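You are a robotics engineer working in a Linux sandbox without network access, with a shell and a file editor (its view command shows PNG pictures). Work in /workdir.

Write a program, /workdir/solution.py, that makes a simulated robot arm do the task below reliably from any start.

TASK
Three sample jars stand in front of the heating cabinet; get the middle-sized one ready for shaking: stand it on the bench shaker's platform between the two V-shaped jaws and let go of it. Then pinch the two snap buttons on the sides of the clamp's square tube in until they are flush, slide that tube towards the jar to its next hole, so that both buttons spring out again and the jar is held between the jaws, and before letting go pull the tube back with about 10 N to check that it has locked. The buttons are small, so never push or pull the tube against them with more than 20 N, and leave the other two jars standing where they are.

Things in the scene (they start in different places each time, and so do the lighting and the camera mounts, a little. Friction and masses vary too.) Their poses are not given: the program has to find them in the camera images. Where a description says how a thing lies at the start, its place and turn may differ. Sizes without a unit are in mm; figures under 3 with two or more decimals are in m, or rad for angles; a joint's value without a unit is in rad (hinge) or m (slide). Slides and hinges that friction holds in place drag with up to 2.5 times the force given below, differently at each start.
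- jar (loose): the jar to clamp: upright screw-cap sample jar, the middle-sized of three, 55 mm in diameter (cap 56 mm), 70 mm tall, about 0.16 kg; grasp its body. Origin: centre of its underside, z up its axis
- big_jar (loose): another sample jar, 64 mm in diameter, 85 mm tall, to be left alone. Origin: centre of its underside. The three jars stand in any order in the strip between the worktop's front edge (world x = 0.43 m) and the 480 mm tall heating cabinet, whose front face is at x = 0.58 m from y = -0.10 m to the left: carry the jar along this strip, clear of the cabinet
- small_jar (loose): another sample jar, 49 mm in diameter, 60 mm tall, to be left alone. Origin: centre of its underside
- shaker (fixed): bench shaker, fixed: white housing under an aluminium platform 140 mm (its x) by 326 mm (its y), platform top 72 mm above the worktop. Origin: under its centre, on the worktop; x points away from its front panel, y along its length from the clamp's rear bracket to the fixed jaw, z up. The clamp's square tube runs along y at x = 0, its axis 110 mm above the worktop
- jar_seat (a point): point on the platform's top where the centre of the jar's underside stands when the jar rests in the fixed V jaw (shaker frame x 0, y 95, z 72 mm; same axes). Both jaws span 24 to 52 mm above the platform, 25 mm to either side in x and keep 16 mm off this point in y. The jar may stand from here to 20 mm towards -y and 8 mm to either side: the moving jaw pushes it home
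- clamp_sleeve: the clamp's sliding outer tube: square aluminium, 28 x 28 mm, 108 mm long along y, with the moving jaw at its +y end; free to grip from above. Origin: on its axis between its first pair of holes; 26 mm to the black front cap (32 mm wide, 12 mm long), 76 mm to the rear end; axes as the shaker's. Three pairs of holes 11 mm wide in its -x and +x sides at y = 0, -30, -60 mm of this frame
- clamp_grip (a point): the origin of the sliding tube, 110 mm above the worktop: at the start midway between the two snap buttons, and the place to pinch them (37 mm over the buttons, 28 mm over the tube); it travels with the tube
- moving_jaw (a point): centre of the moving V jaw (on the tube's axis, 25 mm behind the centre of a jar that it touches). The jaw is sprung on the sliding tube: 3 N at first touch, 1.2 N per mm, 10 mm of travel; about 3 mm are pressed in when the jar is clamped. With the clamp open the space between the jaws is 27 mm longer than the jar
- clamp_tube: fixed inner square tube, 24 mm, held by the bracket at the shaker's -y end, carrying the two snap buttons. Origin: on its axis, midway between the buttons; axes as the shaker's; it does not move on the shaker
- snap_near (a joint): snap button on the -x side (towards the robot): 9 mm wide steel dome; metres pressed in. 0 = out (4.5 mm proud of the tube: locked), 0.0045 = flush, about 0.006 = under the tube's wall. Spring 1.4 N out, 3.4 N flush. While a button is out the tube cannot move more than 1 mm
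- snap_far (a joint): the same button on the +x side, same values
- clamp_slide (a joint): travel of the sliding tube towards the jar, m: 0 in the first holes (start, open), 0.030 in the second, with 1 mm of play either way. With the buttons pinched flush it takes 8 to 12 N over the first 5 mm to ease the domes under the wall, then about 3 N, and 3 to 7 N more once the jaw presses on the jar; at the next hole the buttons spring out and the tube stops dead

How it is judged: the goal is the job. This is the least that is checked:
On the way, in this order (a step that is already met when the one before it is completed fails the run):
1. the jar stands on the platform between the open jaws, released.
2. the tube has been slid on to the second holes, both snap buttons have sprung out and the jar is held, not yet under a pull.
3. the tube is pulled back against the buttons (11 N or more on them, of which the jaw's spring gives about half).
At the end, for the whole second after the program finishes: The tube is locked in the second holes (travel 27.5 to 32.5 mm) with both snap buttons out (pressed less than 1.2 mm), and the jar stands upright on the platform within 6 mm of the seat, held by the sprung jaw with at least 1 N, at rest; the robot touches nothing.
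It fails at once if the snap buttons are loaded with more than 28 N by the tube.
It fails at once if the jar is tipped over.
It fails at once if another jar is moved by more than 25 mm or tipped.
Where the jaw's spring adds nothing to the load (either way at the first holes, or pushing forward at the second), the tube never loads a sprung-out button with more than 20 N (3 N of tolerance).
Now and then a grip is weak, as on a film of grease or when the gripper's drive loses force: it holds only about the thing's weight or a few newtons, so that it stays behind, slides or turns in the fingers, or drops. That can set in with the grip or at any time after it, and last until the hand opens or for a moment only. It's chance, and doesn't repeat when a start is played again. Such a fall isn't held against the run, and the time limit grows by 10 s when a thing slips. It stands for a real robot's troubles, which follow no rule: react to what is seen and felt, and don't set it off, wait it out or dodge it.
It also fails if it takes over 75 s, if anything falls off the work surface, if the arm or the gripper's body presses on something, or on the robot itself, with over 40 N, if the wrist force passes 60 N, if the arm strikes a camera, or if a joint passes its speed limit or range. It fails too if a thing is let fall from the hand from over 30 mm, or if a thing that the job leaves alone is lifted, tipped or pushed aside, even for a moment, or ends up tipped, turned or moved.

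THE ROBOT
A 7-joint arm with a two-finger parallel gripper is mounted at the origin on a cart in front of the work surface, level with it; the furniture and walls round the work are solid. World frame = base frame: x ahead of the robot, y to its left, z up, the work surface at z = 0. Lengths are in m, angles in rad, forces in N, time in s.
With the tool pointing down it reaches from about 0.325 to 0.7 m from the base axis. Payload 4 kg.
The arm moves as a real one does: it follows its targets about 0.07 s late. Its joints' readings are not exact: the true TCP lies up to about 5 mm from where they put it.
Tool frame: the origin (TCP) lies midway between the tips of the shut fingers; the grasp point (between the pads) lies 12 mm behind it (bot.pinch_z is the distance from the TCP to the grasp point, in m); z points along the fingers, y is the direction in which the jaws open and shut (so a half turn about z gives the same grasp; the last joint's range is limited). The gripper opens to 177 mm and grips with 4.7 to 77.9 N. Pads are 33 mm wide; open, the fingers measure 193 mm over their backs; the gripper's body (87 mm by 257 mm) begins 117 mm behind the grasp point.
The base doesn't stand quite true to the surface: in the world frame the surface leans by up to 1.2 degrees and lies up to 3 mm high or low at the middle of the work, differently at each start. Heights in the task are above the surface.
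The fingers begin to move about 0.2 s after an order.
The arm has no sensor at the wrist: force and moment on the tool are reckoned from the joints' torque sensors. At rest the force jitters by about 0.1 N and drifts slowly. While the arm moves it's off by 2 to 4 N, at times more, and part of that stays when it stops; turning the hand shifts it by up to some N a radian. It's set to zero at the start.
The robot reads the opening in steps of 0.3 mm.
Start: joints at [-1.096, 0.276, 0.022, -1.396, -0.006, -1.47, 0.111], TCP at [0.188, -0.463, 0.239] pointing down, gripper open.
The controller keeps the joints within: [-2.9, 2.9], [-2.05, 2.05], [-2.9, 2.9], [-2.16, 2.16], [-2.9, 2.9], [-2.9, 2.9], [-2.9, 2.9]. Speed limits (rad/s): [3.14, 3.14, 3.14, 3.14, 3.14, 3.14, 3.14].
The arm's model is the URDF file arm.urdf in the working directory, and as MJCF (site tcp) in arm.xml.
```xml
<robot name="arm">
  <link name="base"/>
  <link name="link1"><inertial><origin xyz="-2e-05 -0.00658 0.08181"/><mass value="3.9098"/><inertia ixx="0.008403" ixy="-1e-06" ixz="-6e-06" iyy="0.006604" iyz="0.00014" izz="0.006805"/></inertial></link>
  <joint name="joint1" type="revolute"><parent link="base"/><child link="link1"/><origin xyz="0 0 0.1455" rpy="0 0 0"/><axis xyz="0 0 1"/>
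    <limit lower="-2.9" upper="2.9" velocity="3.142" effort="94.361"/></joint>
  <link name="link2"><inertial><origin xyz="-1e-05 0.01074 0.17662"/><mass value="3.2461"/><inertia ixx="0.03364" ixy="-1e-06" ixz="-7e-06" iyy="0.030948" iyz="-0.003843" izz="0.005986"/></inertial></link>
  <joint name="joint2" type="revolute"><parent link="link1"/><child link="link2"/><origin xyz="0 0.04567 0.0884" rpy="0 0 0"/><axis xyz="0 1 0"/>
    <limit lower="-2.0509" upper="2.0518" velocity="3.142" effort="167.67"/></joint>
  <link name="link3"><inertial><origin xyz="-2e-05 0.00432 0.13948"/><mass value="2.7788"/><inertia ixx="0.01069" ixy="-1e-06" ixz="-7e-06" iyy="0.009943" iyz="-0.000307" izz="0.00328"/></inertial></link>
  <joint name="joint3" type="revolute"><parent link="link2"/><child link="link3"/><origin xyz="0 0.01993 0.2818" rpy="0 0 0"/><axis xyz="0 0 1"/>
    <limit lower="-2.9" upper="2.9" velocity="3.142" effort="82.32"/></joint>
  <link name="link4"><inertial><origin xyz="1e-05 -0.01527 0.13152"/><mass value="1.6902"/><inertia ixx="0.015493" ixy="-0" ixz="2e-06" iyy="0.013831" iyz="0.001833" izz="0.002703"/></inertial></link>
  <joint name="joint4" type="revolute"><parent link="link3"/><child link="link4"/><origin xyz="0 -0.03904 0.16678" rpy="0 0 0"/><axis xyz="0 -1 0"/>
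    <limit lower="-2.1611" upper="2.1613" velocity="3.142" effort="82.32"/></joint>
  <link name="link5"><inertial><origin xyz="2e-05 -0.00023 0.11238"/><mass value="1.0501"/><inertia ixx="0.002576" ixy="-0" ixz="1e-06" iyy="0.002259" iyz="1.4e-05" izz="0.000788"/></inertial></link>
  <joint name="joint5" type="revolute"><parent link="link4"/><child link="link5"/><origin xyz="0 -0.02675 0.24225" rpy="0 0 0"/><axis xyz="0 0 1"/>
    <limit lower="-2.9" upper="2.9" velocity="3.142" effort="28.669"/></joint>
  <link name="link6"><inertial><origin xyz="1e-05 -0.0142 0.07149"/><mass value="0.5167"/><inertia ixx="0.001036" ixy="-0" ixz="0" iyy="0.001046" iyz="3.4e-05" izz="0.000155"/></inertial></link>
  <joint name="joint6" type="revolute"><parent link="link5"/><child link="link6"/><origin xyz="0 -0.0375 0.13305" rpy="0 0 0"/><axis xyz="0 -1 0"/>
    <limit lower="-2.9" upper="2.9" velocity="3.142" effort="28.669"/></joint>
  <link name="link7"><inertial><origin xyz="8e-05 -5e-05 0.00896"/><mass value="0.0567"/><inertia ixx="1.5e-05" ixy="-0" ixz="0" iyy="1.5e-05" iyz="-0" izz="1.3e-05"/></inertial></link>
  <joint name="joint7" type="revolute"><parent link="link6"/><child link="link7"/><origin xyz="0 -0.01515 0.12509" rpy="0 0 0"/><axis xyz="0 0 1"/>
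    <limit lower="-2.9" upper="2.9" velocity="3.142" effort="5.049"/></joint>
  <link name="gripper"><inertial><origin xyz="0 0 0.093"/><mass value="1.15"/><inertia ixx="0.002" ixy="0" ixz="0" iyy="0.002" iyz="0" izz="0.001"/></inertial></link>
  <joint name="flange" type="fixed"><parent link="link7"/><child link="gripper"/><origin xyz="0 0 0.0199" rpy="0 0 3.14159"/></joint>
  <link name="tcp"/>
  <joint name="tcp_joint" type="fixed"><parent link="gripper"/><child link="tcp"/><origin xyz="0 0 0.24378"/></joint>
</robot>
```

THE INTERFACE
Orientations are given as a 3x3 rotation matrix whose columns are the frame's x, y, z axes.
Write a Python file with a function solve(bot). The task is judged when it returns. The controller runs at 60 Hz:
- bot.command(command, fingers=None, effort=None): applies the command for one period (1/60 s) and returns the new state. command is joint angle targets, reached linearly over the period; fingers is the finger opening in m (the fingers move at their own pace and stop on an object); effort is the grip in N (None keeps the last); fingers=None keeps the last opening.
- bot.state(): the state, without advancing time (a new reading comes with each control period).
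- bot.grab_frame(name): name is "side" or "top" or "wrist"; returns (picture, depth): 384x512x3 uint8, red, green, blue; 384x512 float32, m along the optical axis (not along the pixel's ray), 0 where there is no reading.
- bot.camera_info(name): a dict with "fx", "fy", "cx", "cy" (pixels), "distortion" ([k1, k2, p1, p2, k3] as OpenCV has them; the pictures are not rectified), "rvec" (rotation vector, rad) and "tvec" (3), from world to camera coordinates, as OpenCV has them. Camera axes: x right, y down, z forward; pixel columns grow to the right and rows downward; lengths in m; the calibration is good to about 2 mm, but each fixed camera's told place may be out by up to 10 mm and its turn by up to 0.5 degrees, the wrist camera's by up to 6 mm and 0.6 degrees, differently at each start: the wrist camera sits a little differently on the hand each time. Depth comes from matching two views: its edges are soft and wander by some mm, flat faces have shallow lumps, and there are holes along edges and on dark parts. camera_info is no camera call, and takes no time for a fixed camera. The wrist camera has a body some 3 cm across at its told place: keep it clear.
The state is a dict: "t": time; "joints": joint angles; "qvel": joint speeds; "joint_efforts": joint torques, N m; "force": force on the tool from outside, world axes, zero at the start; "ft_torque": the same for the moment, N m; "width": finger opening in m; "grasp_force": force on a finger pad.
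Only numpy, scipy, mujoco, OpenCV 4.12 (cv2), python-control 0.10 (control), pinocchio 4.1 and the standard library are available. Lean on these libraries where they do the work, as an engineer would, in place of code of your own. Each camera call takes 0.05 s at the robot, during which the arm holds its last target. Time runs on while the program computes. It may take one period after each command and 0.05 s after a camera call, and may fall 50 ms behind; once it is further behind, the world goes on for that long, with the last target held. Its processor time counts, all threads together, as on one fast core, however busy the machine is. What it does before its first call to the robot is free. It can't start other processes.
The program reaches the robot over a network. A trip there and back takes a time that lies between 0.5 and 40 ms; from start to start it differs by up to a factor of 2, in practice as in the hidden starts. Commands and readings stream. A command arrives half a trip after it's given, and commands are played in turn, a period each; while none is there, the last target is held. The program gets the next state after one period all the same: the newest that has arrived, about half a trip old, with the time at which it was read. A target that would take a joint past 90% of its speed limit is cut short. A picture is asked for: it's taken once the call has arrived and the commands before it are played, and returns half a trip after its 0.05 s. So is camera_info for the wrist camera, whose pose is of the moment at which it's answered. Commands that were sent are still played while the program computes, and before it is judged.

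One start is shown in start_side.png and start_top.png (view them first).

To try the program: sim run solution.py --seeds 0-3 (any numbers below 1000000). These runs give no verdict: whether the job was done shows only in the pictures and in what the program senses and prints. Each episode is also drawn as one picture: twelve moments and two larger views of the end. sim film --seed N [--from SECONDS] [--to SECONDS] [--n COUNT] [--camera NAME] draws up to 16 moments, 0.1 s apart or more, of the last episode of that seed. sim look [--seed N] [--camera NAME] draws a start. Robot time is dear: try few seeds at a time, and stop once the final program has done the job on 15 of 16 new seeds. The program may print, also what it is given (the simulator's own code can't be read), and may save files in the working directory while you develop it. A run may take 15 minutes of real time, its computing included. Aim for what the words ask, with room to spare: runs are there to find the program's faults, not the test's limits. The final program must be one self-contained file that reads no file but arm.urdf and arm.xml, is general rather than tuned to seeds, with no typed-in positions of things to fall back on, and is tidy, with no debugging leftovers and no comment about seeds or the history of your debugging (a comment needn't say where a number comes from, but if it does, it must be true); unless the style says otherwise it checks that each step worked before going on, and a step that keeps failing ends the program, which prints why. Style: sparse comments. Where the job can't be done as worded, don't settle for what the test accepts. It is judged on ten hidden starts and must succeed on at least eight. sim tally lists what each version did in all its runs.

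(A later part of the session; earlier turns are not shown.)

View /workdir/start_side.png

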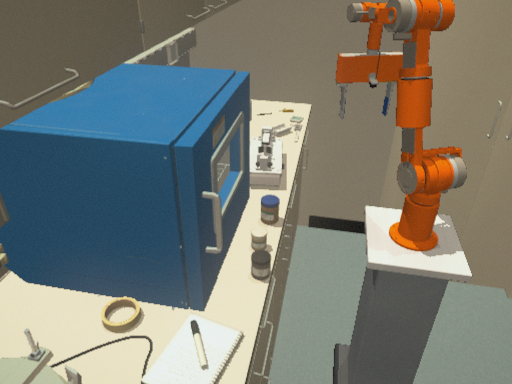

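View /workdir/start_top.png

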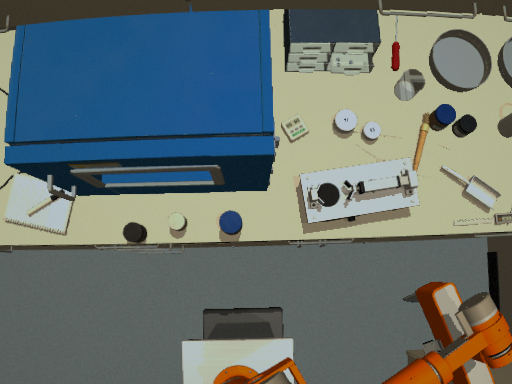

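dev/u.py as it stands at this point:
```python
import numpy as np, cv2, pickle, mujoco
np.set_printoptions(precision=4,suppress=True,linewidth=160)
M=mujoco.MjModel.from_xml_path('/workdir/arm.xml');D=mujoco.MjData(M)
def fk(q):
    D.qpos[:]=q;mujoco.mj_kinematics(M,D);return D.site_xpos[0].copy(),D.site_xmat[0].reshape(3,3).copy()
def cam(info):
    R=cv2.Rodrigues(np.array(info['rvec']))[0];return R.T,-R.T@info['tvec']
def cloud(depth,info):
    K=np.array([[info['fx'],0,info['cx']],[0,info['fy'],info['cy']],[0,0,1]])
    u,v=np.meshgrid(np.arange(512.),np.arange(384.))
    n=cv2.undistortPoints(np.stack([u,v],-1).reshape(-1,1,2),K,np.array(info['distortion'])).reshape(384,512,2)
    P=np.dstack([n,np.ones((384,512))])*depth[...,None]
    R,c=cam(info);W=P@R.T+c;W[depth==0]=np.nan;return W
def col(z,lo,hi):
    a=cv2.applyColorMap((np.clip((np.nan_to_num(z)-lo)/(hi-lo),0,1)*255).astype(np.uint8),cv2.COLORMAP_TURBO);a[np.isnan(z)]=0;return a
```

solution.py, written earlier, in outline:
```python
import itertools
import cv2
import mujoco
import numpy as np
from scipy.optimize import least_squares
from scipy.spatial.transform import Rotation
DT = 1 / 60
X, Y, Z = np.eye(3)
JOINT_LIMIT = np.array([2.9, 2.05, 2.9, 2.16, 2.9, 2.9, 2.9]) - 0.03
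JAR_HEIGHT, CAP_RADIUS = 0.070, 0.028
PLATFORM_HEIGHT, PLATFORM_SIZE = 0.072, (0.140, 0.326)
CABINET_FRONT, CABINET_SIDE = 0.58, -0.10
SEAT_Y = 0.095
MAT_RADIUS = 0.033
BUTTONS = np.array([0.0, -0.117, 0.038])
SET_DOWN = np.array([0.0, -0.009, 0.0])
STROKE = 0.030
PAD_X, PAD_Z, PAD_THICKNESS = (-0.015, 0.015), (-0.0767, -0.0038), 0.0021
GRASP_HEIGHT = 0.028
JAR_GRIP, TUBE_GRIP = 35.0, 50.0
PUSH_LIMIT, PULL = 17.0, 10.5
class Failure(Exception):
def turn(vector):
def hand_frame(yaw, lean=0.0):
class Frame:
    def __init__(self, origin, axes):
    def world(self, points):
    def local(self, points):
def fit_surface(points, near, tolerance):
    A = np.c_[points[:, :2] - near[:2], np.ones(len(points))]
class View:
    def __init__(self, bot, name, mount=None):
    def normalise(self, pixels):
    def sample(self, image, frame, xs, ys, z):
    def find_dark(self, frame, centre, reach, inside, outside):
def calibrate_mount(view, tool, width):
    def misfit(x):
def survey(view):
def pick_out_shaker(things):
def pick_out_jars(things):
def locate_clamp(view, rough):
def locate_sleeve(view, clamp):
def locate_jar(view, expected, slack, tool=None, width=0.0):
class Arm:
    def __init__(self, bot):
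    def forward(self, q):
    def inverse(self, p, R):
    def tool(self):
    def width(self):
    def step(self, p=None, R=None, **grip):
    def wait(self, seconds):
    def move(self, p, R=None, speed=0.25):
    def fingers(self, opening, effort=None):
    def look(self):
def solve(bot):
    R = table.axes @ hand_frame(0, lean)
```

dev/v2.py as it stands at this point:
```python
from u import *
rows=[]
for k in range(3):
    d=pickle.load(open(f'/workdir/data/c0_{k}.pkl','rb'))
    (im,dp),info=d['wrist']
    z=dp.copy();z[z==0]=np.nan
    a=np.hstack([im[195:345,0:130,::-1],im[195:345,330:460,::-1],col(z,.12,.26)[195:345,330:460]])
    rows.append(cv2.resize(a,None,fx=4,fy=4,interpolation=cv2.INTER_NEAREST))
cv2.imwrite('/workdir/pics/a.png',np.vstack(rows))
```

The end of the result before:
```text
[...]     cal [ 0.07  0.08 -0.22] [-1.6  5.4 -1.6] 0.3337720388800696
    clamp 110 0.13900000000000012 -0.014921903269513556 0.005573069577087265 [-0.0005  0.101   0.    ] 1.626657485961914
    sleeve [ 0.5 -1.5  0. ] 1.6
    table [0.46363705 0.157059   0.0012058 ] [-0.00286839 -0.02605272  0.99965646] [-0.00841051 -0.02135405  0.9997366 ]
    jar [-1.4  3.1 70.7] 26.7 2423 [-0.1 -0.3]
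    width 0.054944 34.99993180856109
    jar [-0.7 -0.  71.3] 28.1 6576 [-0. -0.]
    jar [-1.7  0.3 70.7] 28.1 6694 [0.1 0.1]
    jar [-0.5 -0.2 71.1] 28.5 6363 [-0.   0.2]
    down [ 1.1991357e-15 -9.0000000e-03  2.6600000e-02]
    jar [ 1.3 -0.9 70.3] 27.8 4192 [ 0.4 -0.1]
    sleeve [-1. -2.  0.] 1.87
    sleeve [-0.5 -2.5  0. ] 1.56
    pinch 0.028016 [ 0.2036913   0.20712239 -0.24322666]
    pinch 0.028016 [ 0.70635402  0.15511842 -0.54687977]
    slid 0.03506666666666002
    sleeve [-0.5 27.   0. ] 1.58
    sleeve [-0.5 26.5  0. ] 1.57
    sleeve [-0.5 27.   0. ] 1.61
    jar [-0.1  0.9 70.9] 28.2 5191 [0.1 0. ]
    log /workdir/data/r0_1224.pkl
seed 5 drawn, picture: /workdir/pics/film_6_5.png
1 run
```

```bash
cd /workdir/dev; cat > pl.py <<'E'
from u import *
import sys
import matplotlib; matplotlib.use('Agg'); import matplotlib.pyplot as plt
log,fr=pickle.load(open(sys.argv[1],'rb'));t0,t1=float(sys.argv[2]),float(sys.argv[3])
log=[l for l in log if t0<=l[3]['t']<=t1]
t=np.array([l[3]['t'] for l in log]);F=np.array([l[3]['force'] for l in log]);T=np.array([l[3]['ft_torque'] for l in log])
pc=np.array([fk(l[0])[0] for l in log]);pm=np.array([fk(l[3]['joints'])[0] for l in log]);R=fk(log[-1][0])[1]
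A=np.c_[R[:,1],R[:,0],-R[:,2]] if len(sys.argv)<5 else np.eye(3)
f,ax=plt.subplots(5,1,figsize=(18,15),sharex=True)
ax[0].plot(t,F@A);ax[1].plot(t,(pc-pc[0])@A*1e3);ax[1].plot(t,(pm-pc[0])@A*1e3,':');ax[2].plot(t,(pc-pm)@A*1e3);ax[2].set_ylim(-3,3)
ax[3].plot(t,[l[3]['width']*1e3 for l in log]);ax[3].plot(t,[l[3]['grasp_force'] for l in log]);ax[4].plot(t,T@A)
for a in ax:a.grid(True)
plt.tight_layout();plt.savefig('/workdir/pics/a.png',dpi=85)
E
python pl.py ../data/r0_*.pkl 14 38
```

View /workdir/pics/a.png

View /workdir/pics/film_6_5.png

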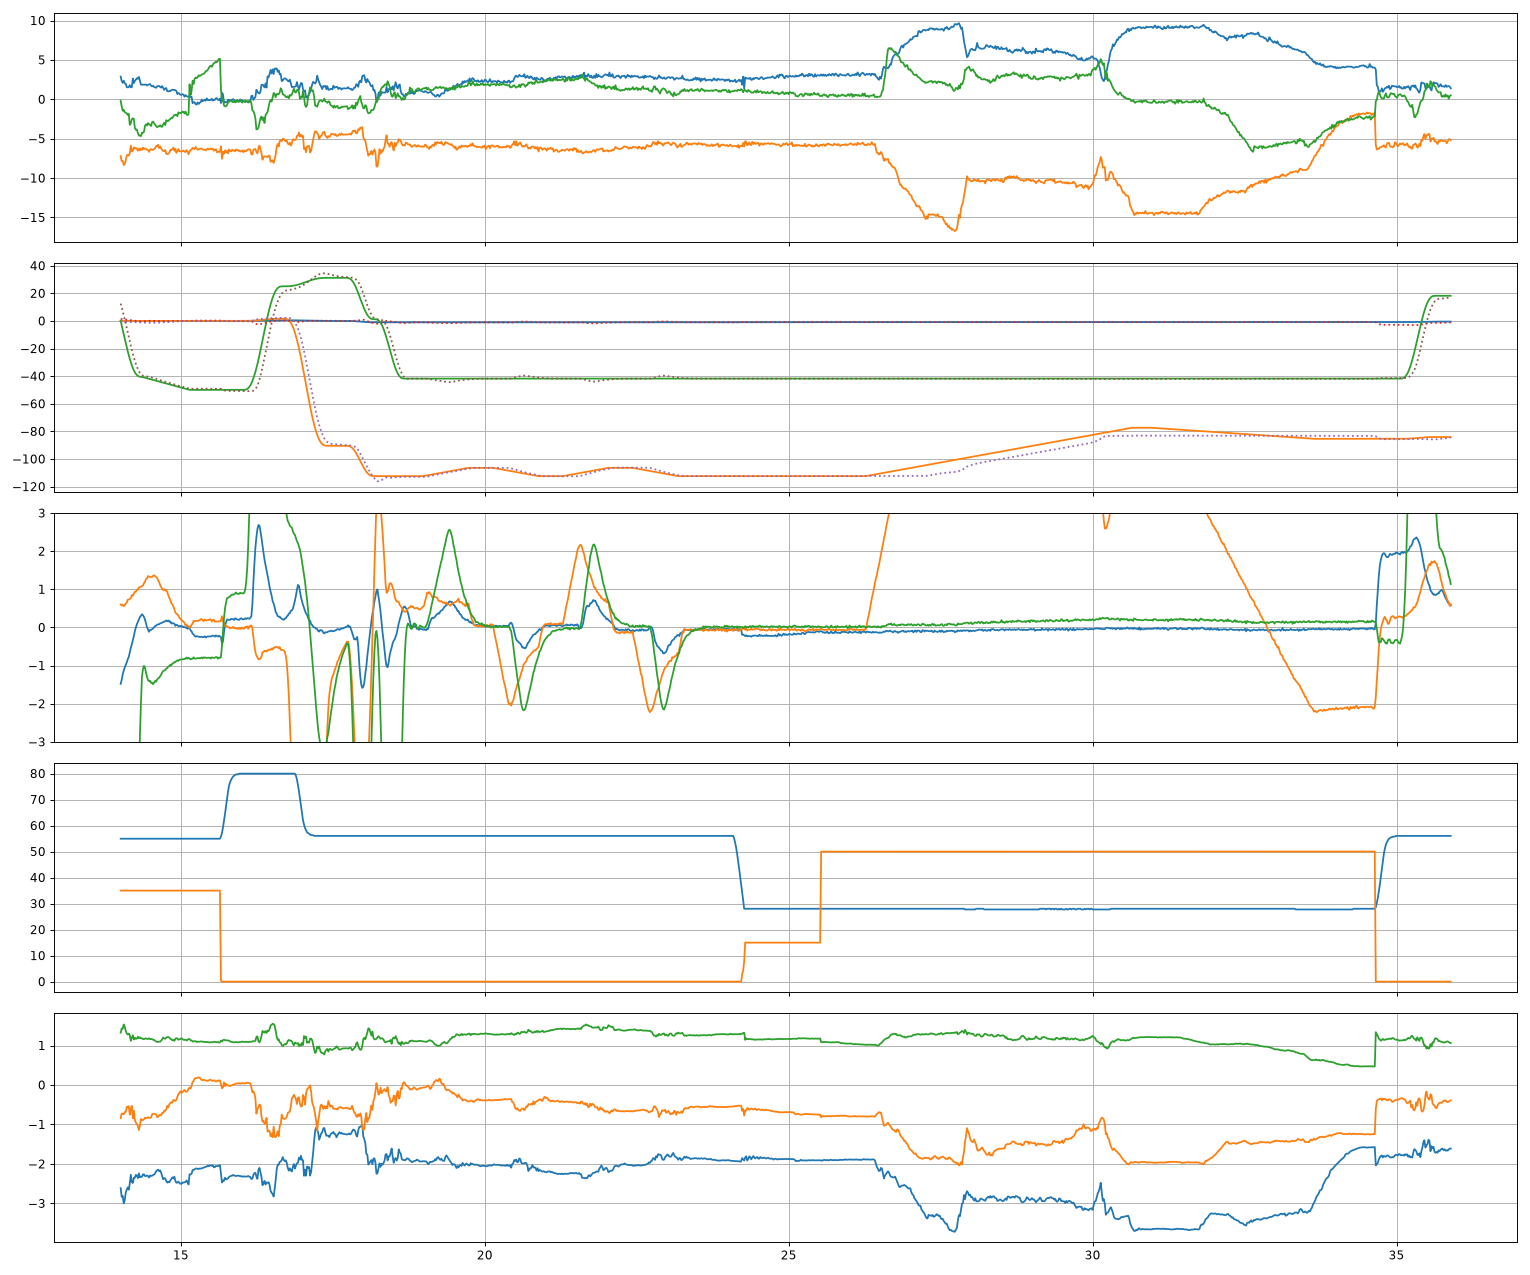

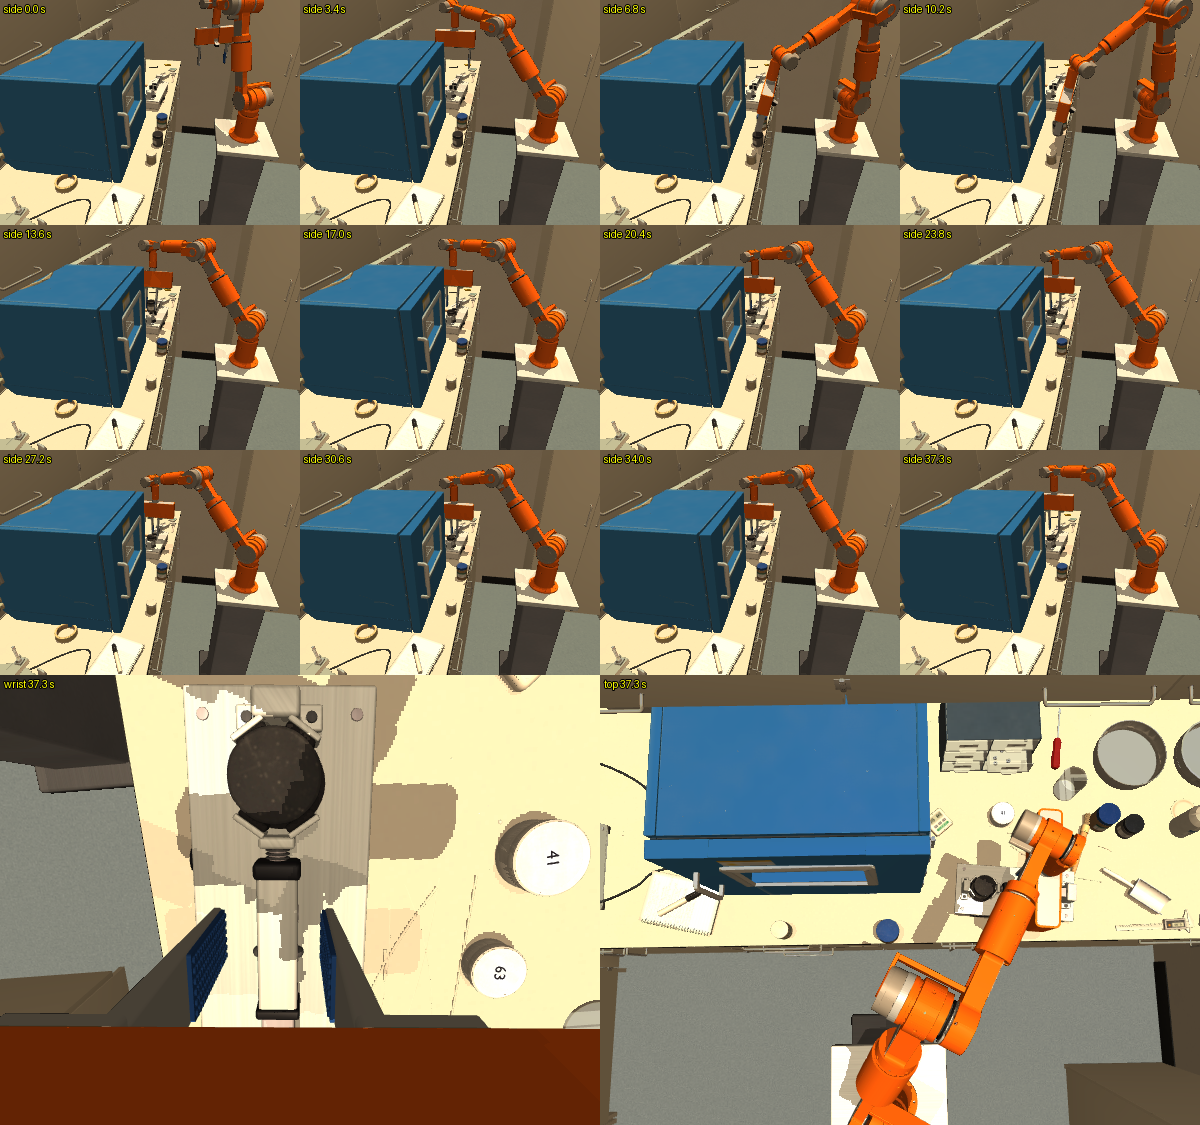

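```bash
cd /workdir; cat > dev/cap2.py <<'E'
import pickle, os, time
def solve(bot):
    fr=[]
    for n in ('top','top','top','wrist'):
        f=bot.grab_frame(n); fr.append((n,f[0],f[1],bot.camera_info(n),bot.state()))
    pickle.dump(fr,open(f'/workdir/data/s_{time.time_ns()}.pkl','wb'))
E
sim run dev/cap2.py --seeds 10-25 | grep -c ran
cat > dev/replay.py <<'E'
import sys,os,pickle,glob,numpy as np,cv2
sys.path.insert(0,'/workdir');os.chdir('/workdir')
import solution as S
np.set_printoptions(precision=4,suppress=True,linewidth=160)
class Fake:
    pinch_z=.0115
    def __init__(s,f): s.f=f
    def grab_frame(s,n): return s.f[1],s.f[2]
    def camera_info(s,n): return s.f[3]
    def state(s): return s.f[4]
def view(f,mount=None): return S.View(Fake(f),f[0],mount)
E
cat > dev/t1.py <<'E'
from replay import *
ims=[];pads=[]
for f in sorted(glob.glob('data/s_*.pkl')):
    fr=pickle.load(open(f,'rb'))
    for k in range(1):
        th=S.survey(view(fr[k]))
        try: S.pick_out_jars(th); r=S.pick_out_shaker(th); print('  yaw',np.degrees(np.arctan2(r.axes[1,0],r.axes[0,0])).round(1))
        except S.Failure as e: print('FAIL',e)
    a=S.Arm(Fake(fr[3]))
    try: S.calibrate_mount(view(fr[3]),a.tool,a.width)
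    except S.Failure as e: print('FAIL',e)
    im=fr[0][1][150:260,:,::-1].copy();im[(fr[0][2]==0)[150:260]]=(0,0,255);ims.append(im);pads.append(fr[3][1][200:330,:,::-1])
g=lambda L:np.vstack([np.hstack(L[i:i+4]) for i in range(0,16,4)])
cv2.imwrite('pics/a.png',np.vstack([g(ims),g(pads)]))
E
cd dev; python t1.py
```

View /workdir/pics/a.png

```text
16
[([0.761, -0.63], [0.038, 0.06], 0.084), ([0.557, -0.354], [0.165, 0.349], 0.079), ([0.56, 0.413], [0.004, 0.065], 0.119), ([0.561, 0.165], [0.003, 0.032], 0.115), ([0.558, 0.108], [0.008, 0.021], 0.102), ([0.559, 0.05], [0.007, 0.04], 0.116), ([0.498, 0.216], [0.054, 0.059], 0.069), ([0.487, 0.051], [0.063, 0.064], 0.083), ([0.48, 0.133], [0.043, 0.043], 0.057)]
  yaw -12.4
cal [ 0.17 -0.26 -0.14] [-1.1 -3.  -3.6] 0.2973543717819188
[([0.762, -0.626], [0.038, 0.058], 0.081), ([0.536, -0.417], [0.153, 0.348], 0.078), ([0.505, 0.324], [0.062, 0.085], 0.083), ([0.492, 0.117], [0.055, 0.056], 0.068), ([0.475, -0.005], [0.043, 0.044], 0.061)]
  yaw -6.6
cal [0.09 0.32 0.27] [ 3.2 -1.7 -4.1] 0.31415146470771393
[([0.768, -0.271], [0.021, 0.025], 0.039), ([0.767, -0.628], [0.028, 0.062], 0.081), ([0.598, -0.358], [0.154, 0.343], 0.08), ([0.492, 0.034], [0.046, 0.061], 0.069), ([0.493, 0.189], [0.042, 0.053], 0.056), ([0.467, 0.284], [0.059, 0.073], 0.085)]
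  yaw -8.1
cal [ 0.15  0.44 -0.06] [-0.6  1.7  3.7] 0.33008454912493274
[([0.768, -0.623], [0.025, 0.06], 0.082), ([0.757, -0.267], [0.05, 0.052], 0.039), ([0.53, -0.286], [0.148, 0.333], 0.078), ([0.494, 0.149], [0.063, 0.073], 0.084), ([0.499, 0.024], [0.053, 0.053], 0.067), ([0.471, 0.282], [0.043, 0.049], 0.058)]
  yaw -3.3
cal [-0.14 -0.07 -0.13] [-2.9 -0.5  2.3] 0.33553803910535723
[([0.766, -0.624], [0.03, 0.069], 0.083), ([0.538, -0.393], [0.151, 0.341], 0.077), ([0.488, 0.317], [0.065, 0.071], 0.086), ([0.5, 0.215], [0.052, 0.055], 0.068), ([0.496, 0.04], [0.036, 0.046], 0.059)]
  yaw 8.7
cal [0.02 0.4  0.03] [-2.4 -2.1  0.1] 0.31687015472958807
[([0.766, -0.63], [0.029, 0.052], 0.08), ([0.755, -0.291], [0.05, 0.055], 0.04), ([0.59, -0.377], [0.158, 0.34], 0.079), ([0.503, 0.145], [0.05, 0.051], 0.069), ([0.481, -0.002], [0.06, 0.062], 0.081), ([0.479, 0.286], [0.046, 0.049], 0.058)]
  yaw -9.0
cal [0.55 0.31 0.02] [4.7 1.7 3.4] 0.3338953319070059
[([0.761, -0.63], [0.039, 0.059], 0.082), ([0.764, -0.274], [0.031, 0.046], 0.039), ([0.532, -0.397], [0.157, 0.354], 0.077), ([0.479, 0.138], [0.039, 0.046], 0.058), ([0.458, 0.002], [0.056, 0.058], 0.082), ([0.45, 0.303], [0.052, 0.07], 0.066)]
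  yaw -3.5
cal [ 0.05 -0.04 -0.39] [0.9 3.  4.2] 0.29267992877674404
[([0.76, -0.631], [0.043, 0.056], 0.086), ([0.584, -0.341], [0.15, 0.334], 0.079), ([0.499, -0.013], [0.051, 0.055], 0.067), ([0.493, 0.134], [0.039, 0.042], 0.059), ([0.461, 0.279], [0.056, 0.067], 0.083)]
  yaw -2.7
cal [ 0.24  0.04 -0.14] [ 0.8 -2.7  1.8] 0.3106135286906805
[([0.766, -0.623], [0.029, 0.068], 0.083), ([0.6, -0.335], [0.154, 0.334], 0.079), ([0.509, 0.155], [0.047, 0.05], 0.058), ([0.495, 0.004], [0.055, 0.073], 0.08), ([0.497, 0.308], [0.056, 0.062], 0.067)]
  yaw -10.1
cal [ 0.07  0.18 -0.26] [-1.4 -3.6  2.6] 0.34613445970718704
[([0.763, -0.629], [0.032, 0.059], 0.081), ([0.755, -0.316], [0.048, 0.058], 0.038), ([0.556, -0.341], [0.147, 0.341], 0.079), ([0.5, 0.141], [0.045, 0.051], 0.064), ([0.487, -0.048], [0.043, 0.048], 0.057), ([0.474, 0.276], [0.058, 0.063], 0.081)]
  yaw -0.3
cal [0.36 0.27 0.19] [-0.8  1.   1.8] 0.2867508491624194
[([0.766, -0.624], [0.025, 0.068], 0.083), ([0.58, -0.325], [0.158, 0.339], 0.078), ([0.509, 0.272], [0.054, 0.056], 0.066), ([0.508, 0.122], [0.062, 0.063], 0.085), ([0.494, 0.009], [0.04, 0.043], 0.057)]
  yaw -9.9
cal [ 0.   -0.24  0.02] [0.5 2.  1.7] 0.2798478217699522
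[([0.769, -0.617], [0.024, 0.056], 0.08), ([0.582, -0.311], [0.158, 0.339], 0.078), ([0.513, 0.298], [0.059, 0.072], 0.083), ([0.489, 0.024], [0.054, 0.055], 0.069), ([0.483, 0.162], [0.042, 0.044], 0.058)]
  yaw -11.5
cal [-0.22  0.22 -0.37] [ 2.3 -1.3 -0.6] 0.3393438996336366
[([0.763, -0.631], [0.034, 0.058], 0.081), ([0.538, -0.334], [0.153, 0.333], 0.078), ([0.496, 0.03], [0.056, 0.06], 0.085), ([0.499, 0.276], [0.038, 0.046], 0.059), ([0.463, 0.14], [0.047, 0.049], 0.072)]
  yaw 3.8
cal [-0.09 -0.06  0.3 ] [-0.3 -1.1 -2.7] 0.2860433705176702
[([0.765, -0.63], [0.03, 0.058], 0.086), ([0.533, -0.393], [0.152, 0.352], 0.078), ([0.506, 0.021], [0.062, 0.062], 0.084), ([0.501, 0.245], [0.05, 0.055], 0.066), ([0.479, 0.162], [0.036, 0.043], 0.058)]
  yaw -9.9
cal [ 0.4  -0.01 -0.22] [-0.7 -1.1  3.7] 0.31534311222068256
[([0.763, -0.623], [0.034, 0.069], 0.083), ([0.758, -0.274], [0.041, 0.043], 0.037), ([0.537, -0.357], [0.152, 0.346], 0.079), ([0.501, 0.28], [0.04, 0.043], 0.057), ([0.492, 0.046], [0.054, 0.059], 0.069), ([0.489, 0.194], [0.064, 0.067], 0.086)]
  yaw -0.3
cal [-0.07  0.27  0.27] [ 4.1  5.4 -1. ] 0.3259584653999274
[([0.762, -0.627], [0.037, 0.052], 0.082), ([0.549, 0.436], [0.023, 0.036], 0.158), ([0.511, -0.414], [0.151, 0.357], 0.079), ([0.463, 0.291], [0.067, 0.072], 0.084), ([0.474, 0.143], [0.049, 0.053], 0.065), ([0.452, -0.01], [0.034, 0.043], 0.056)]
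  yaw -1.4
cal [-0.04  0.38  0.3 ] [ 3.1 -2.  -0.5] 0.38298516456377163
```

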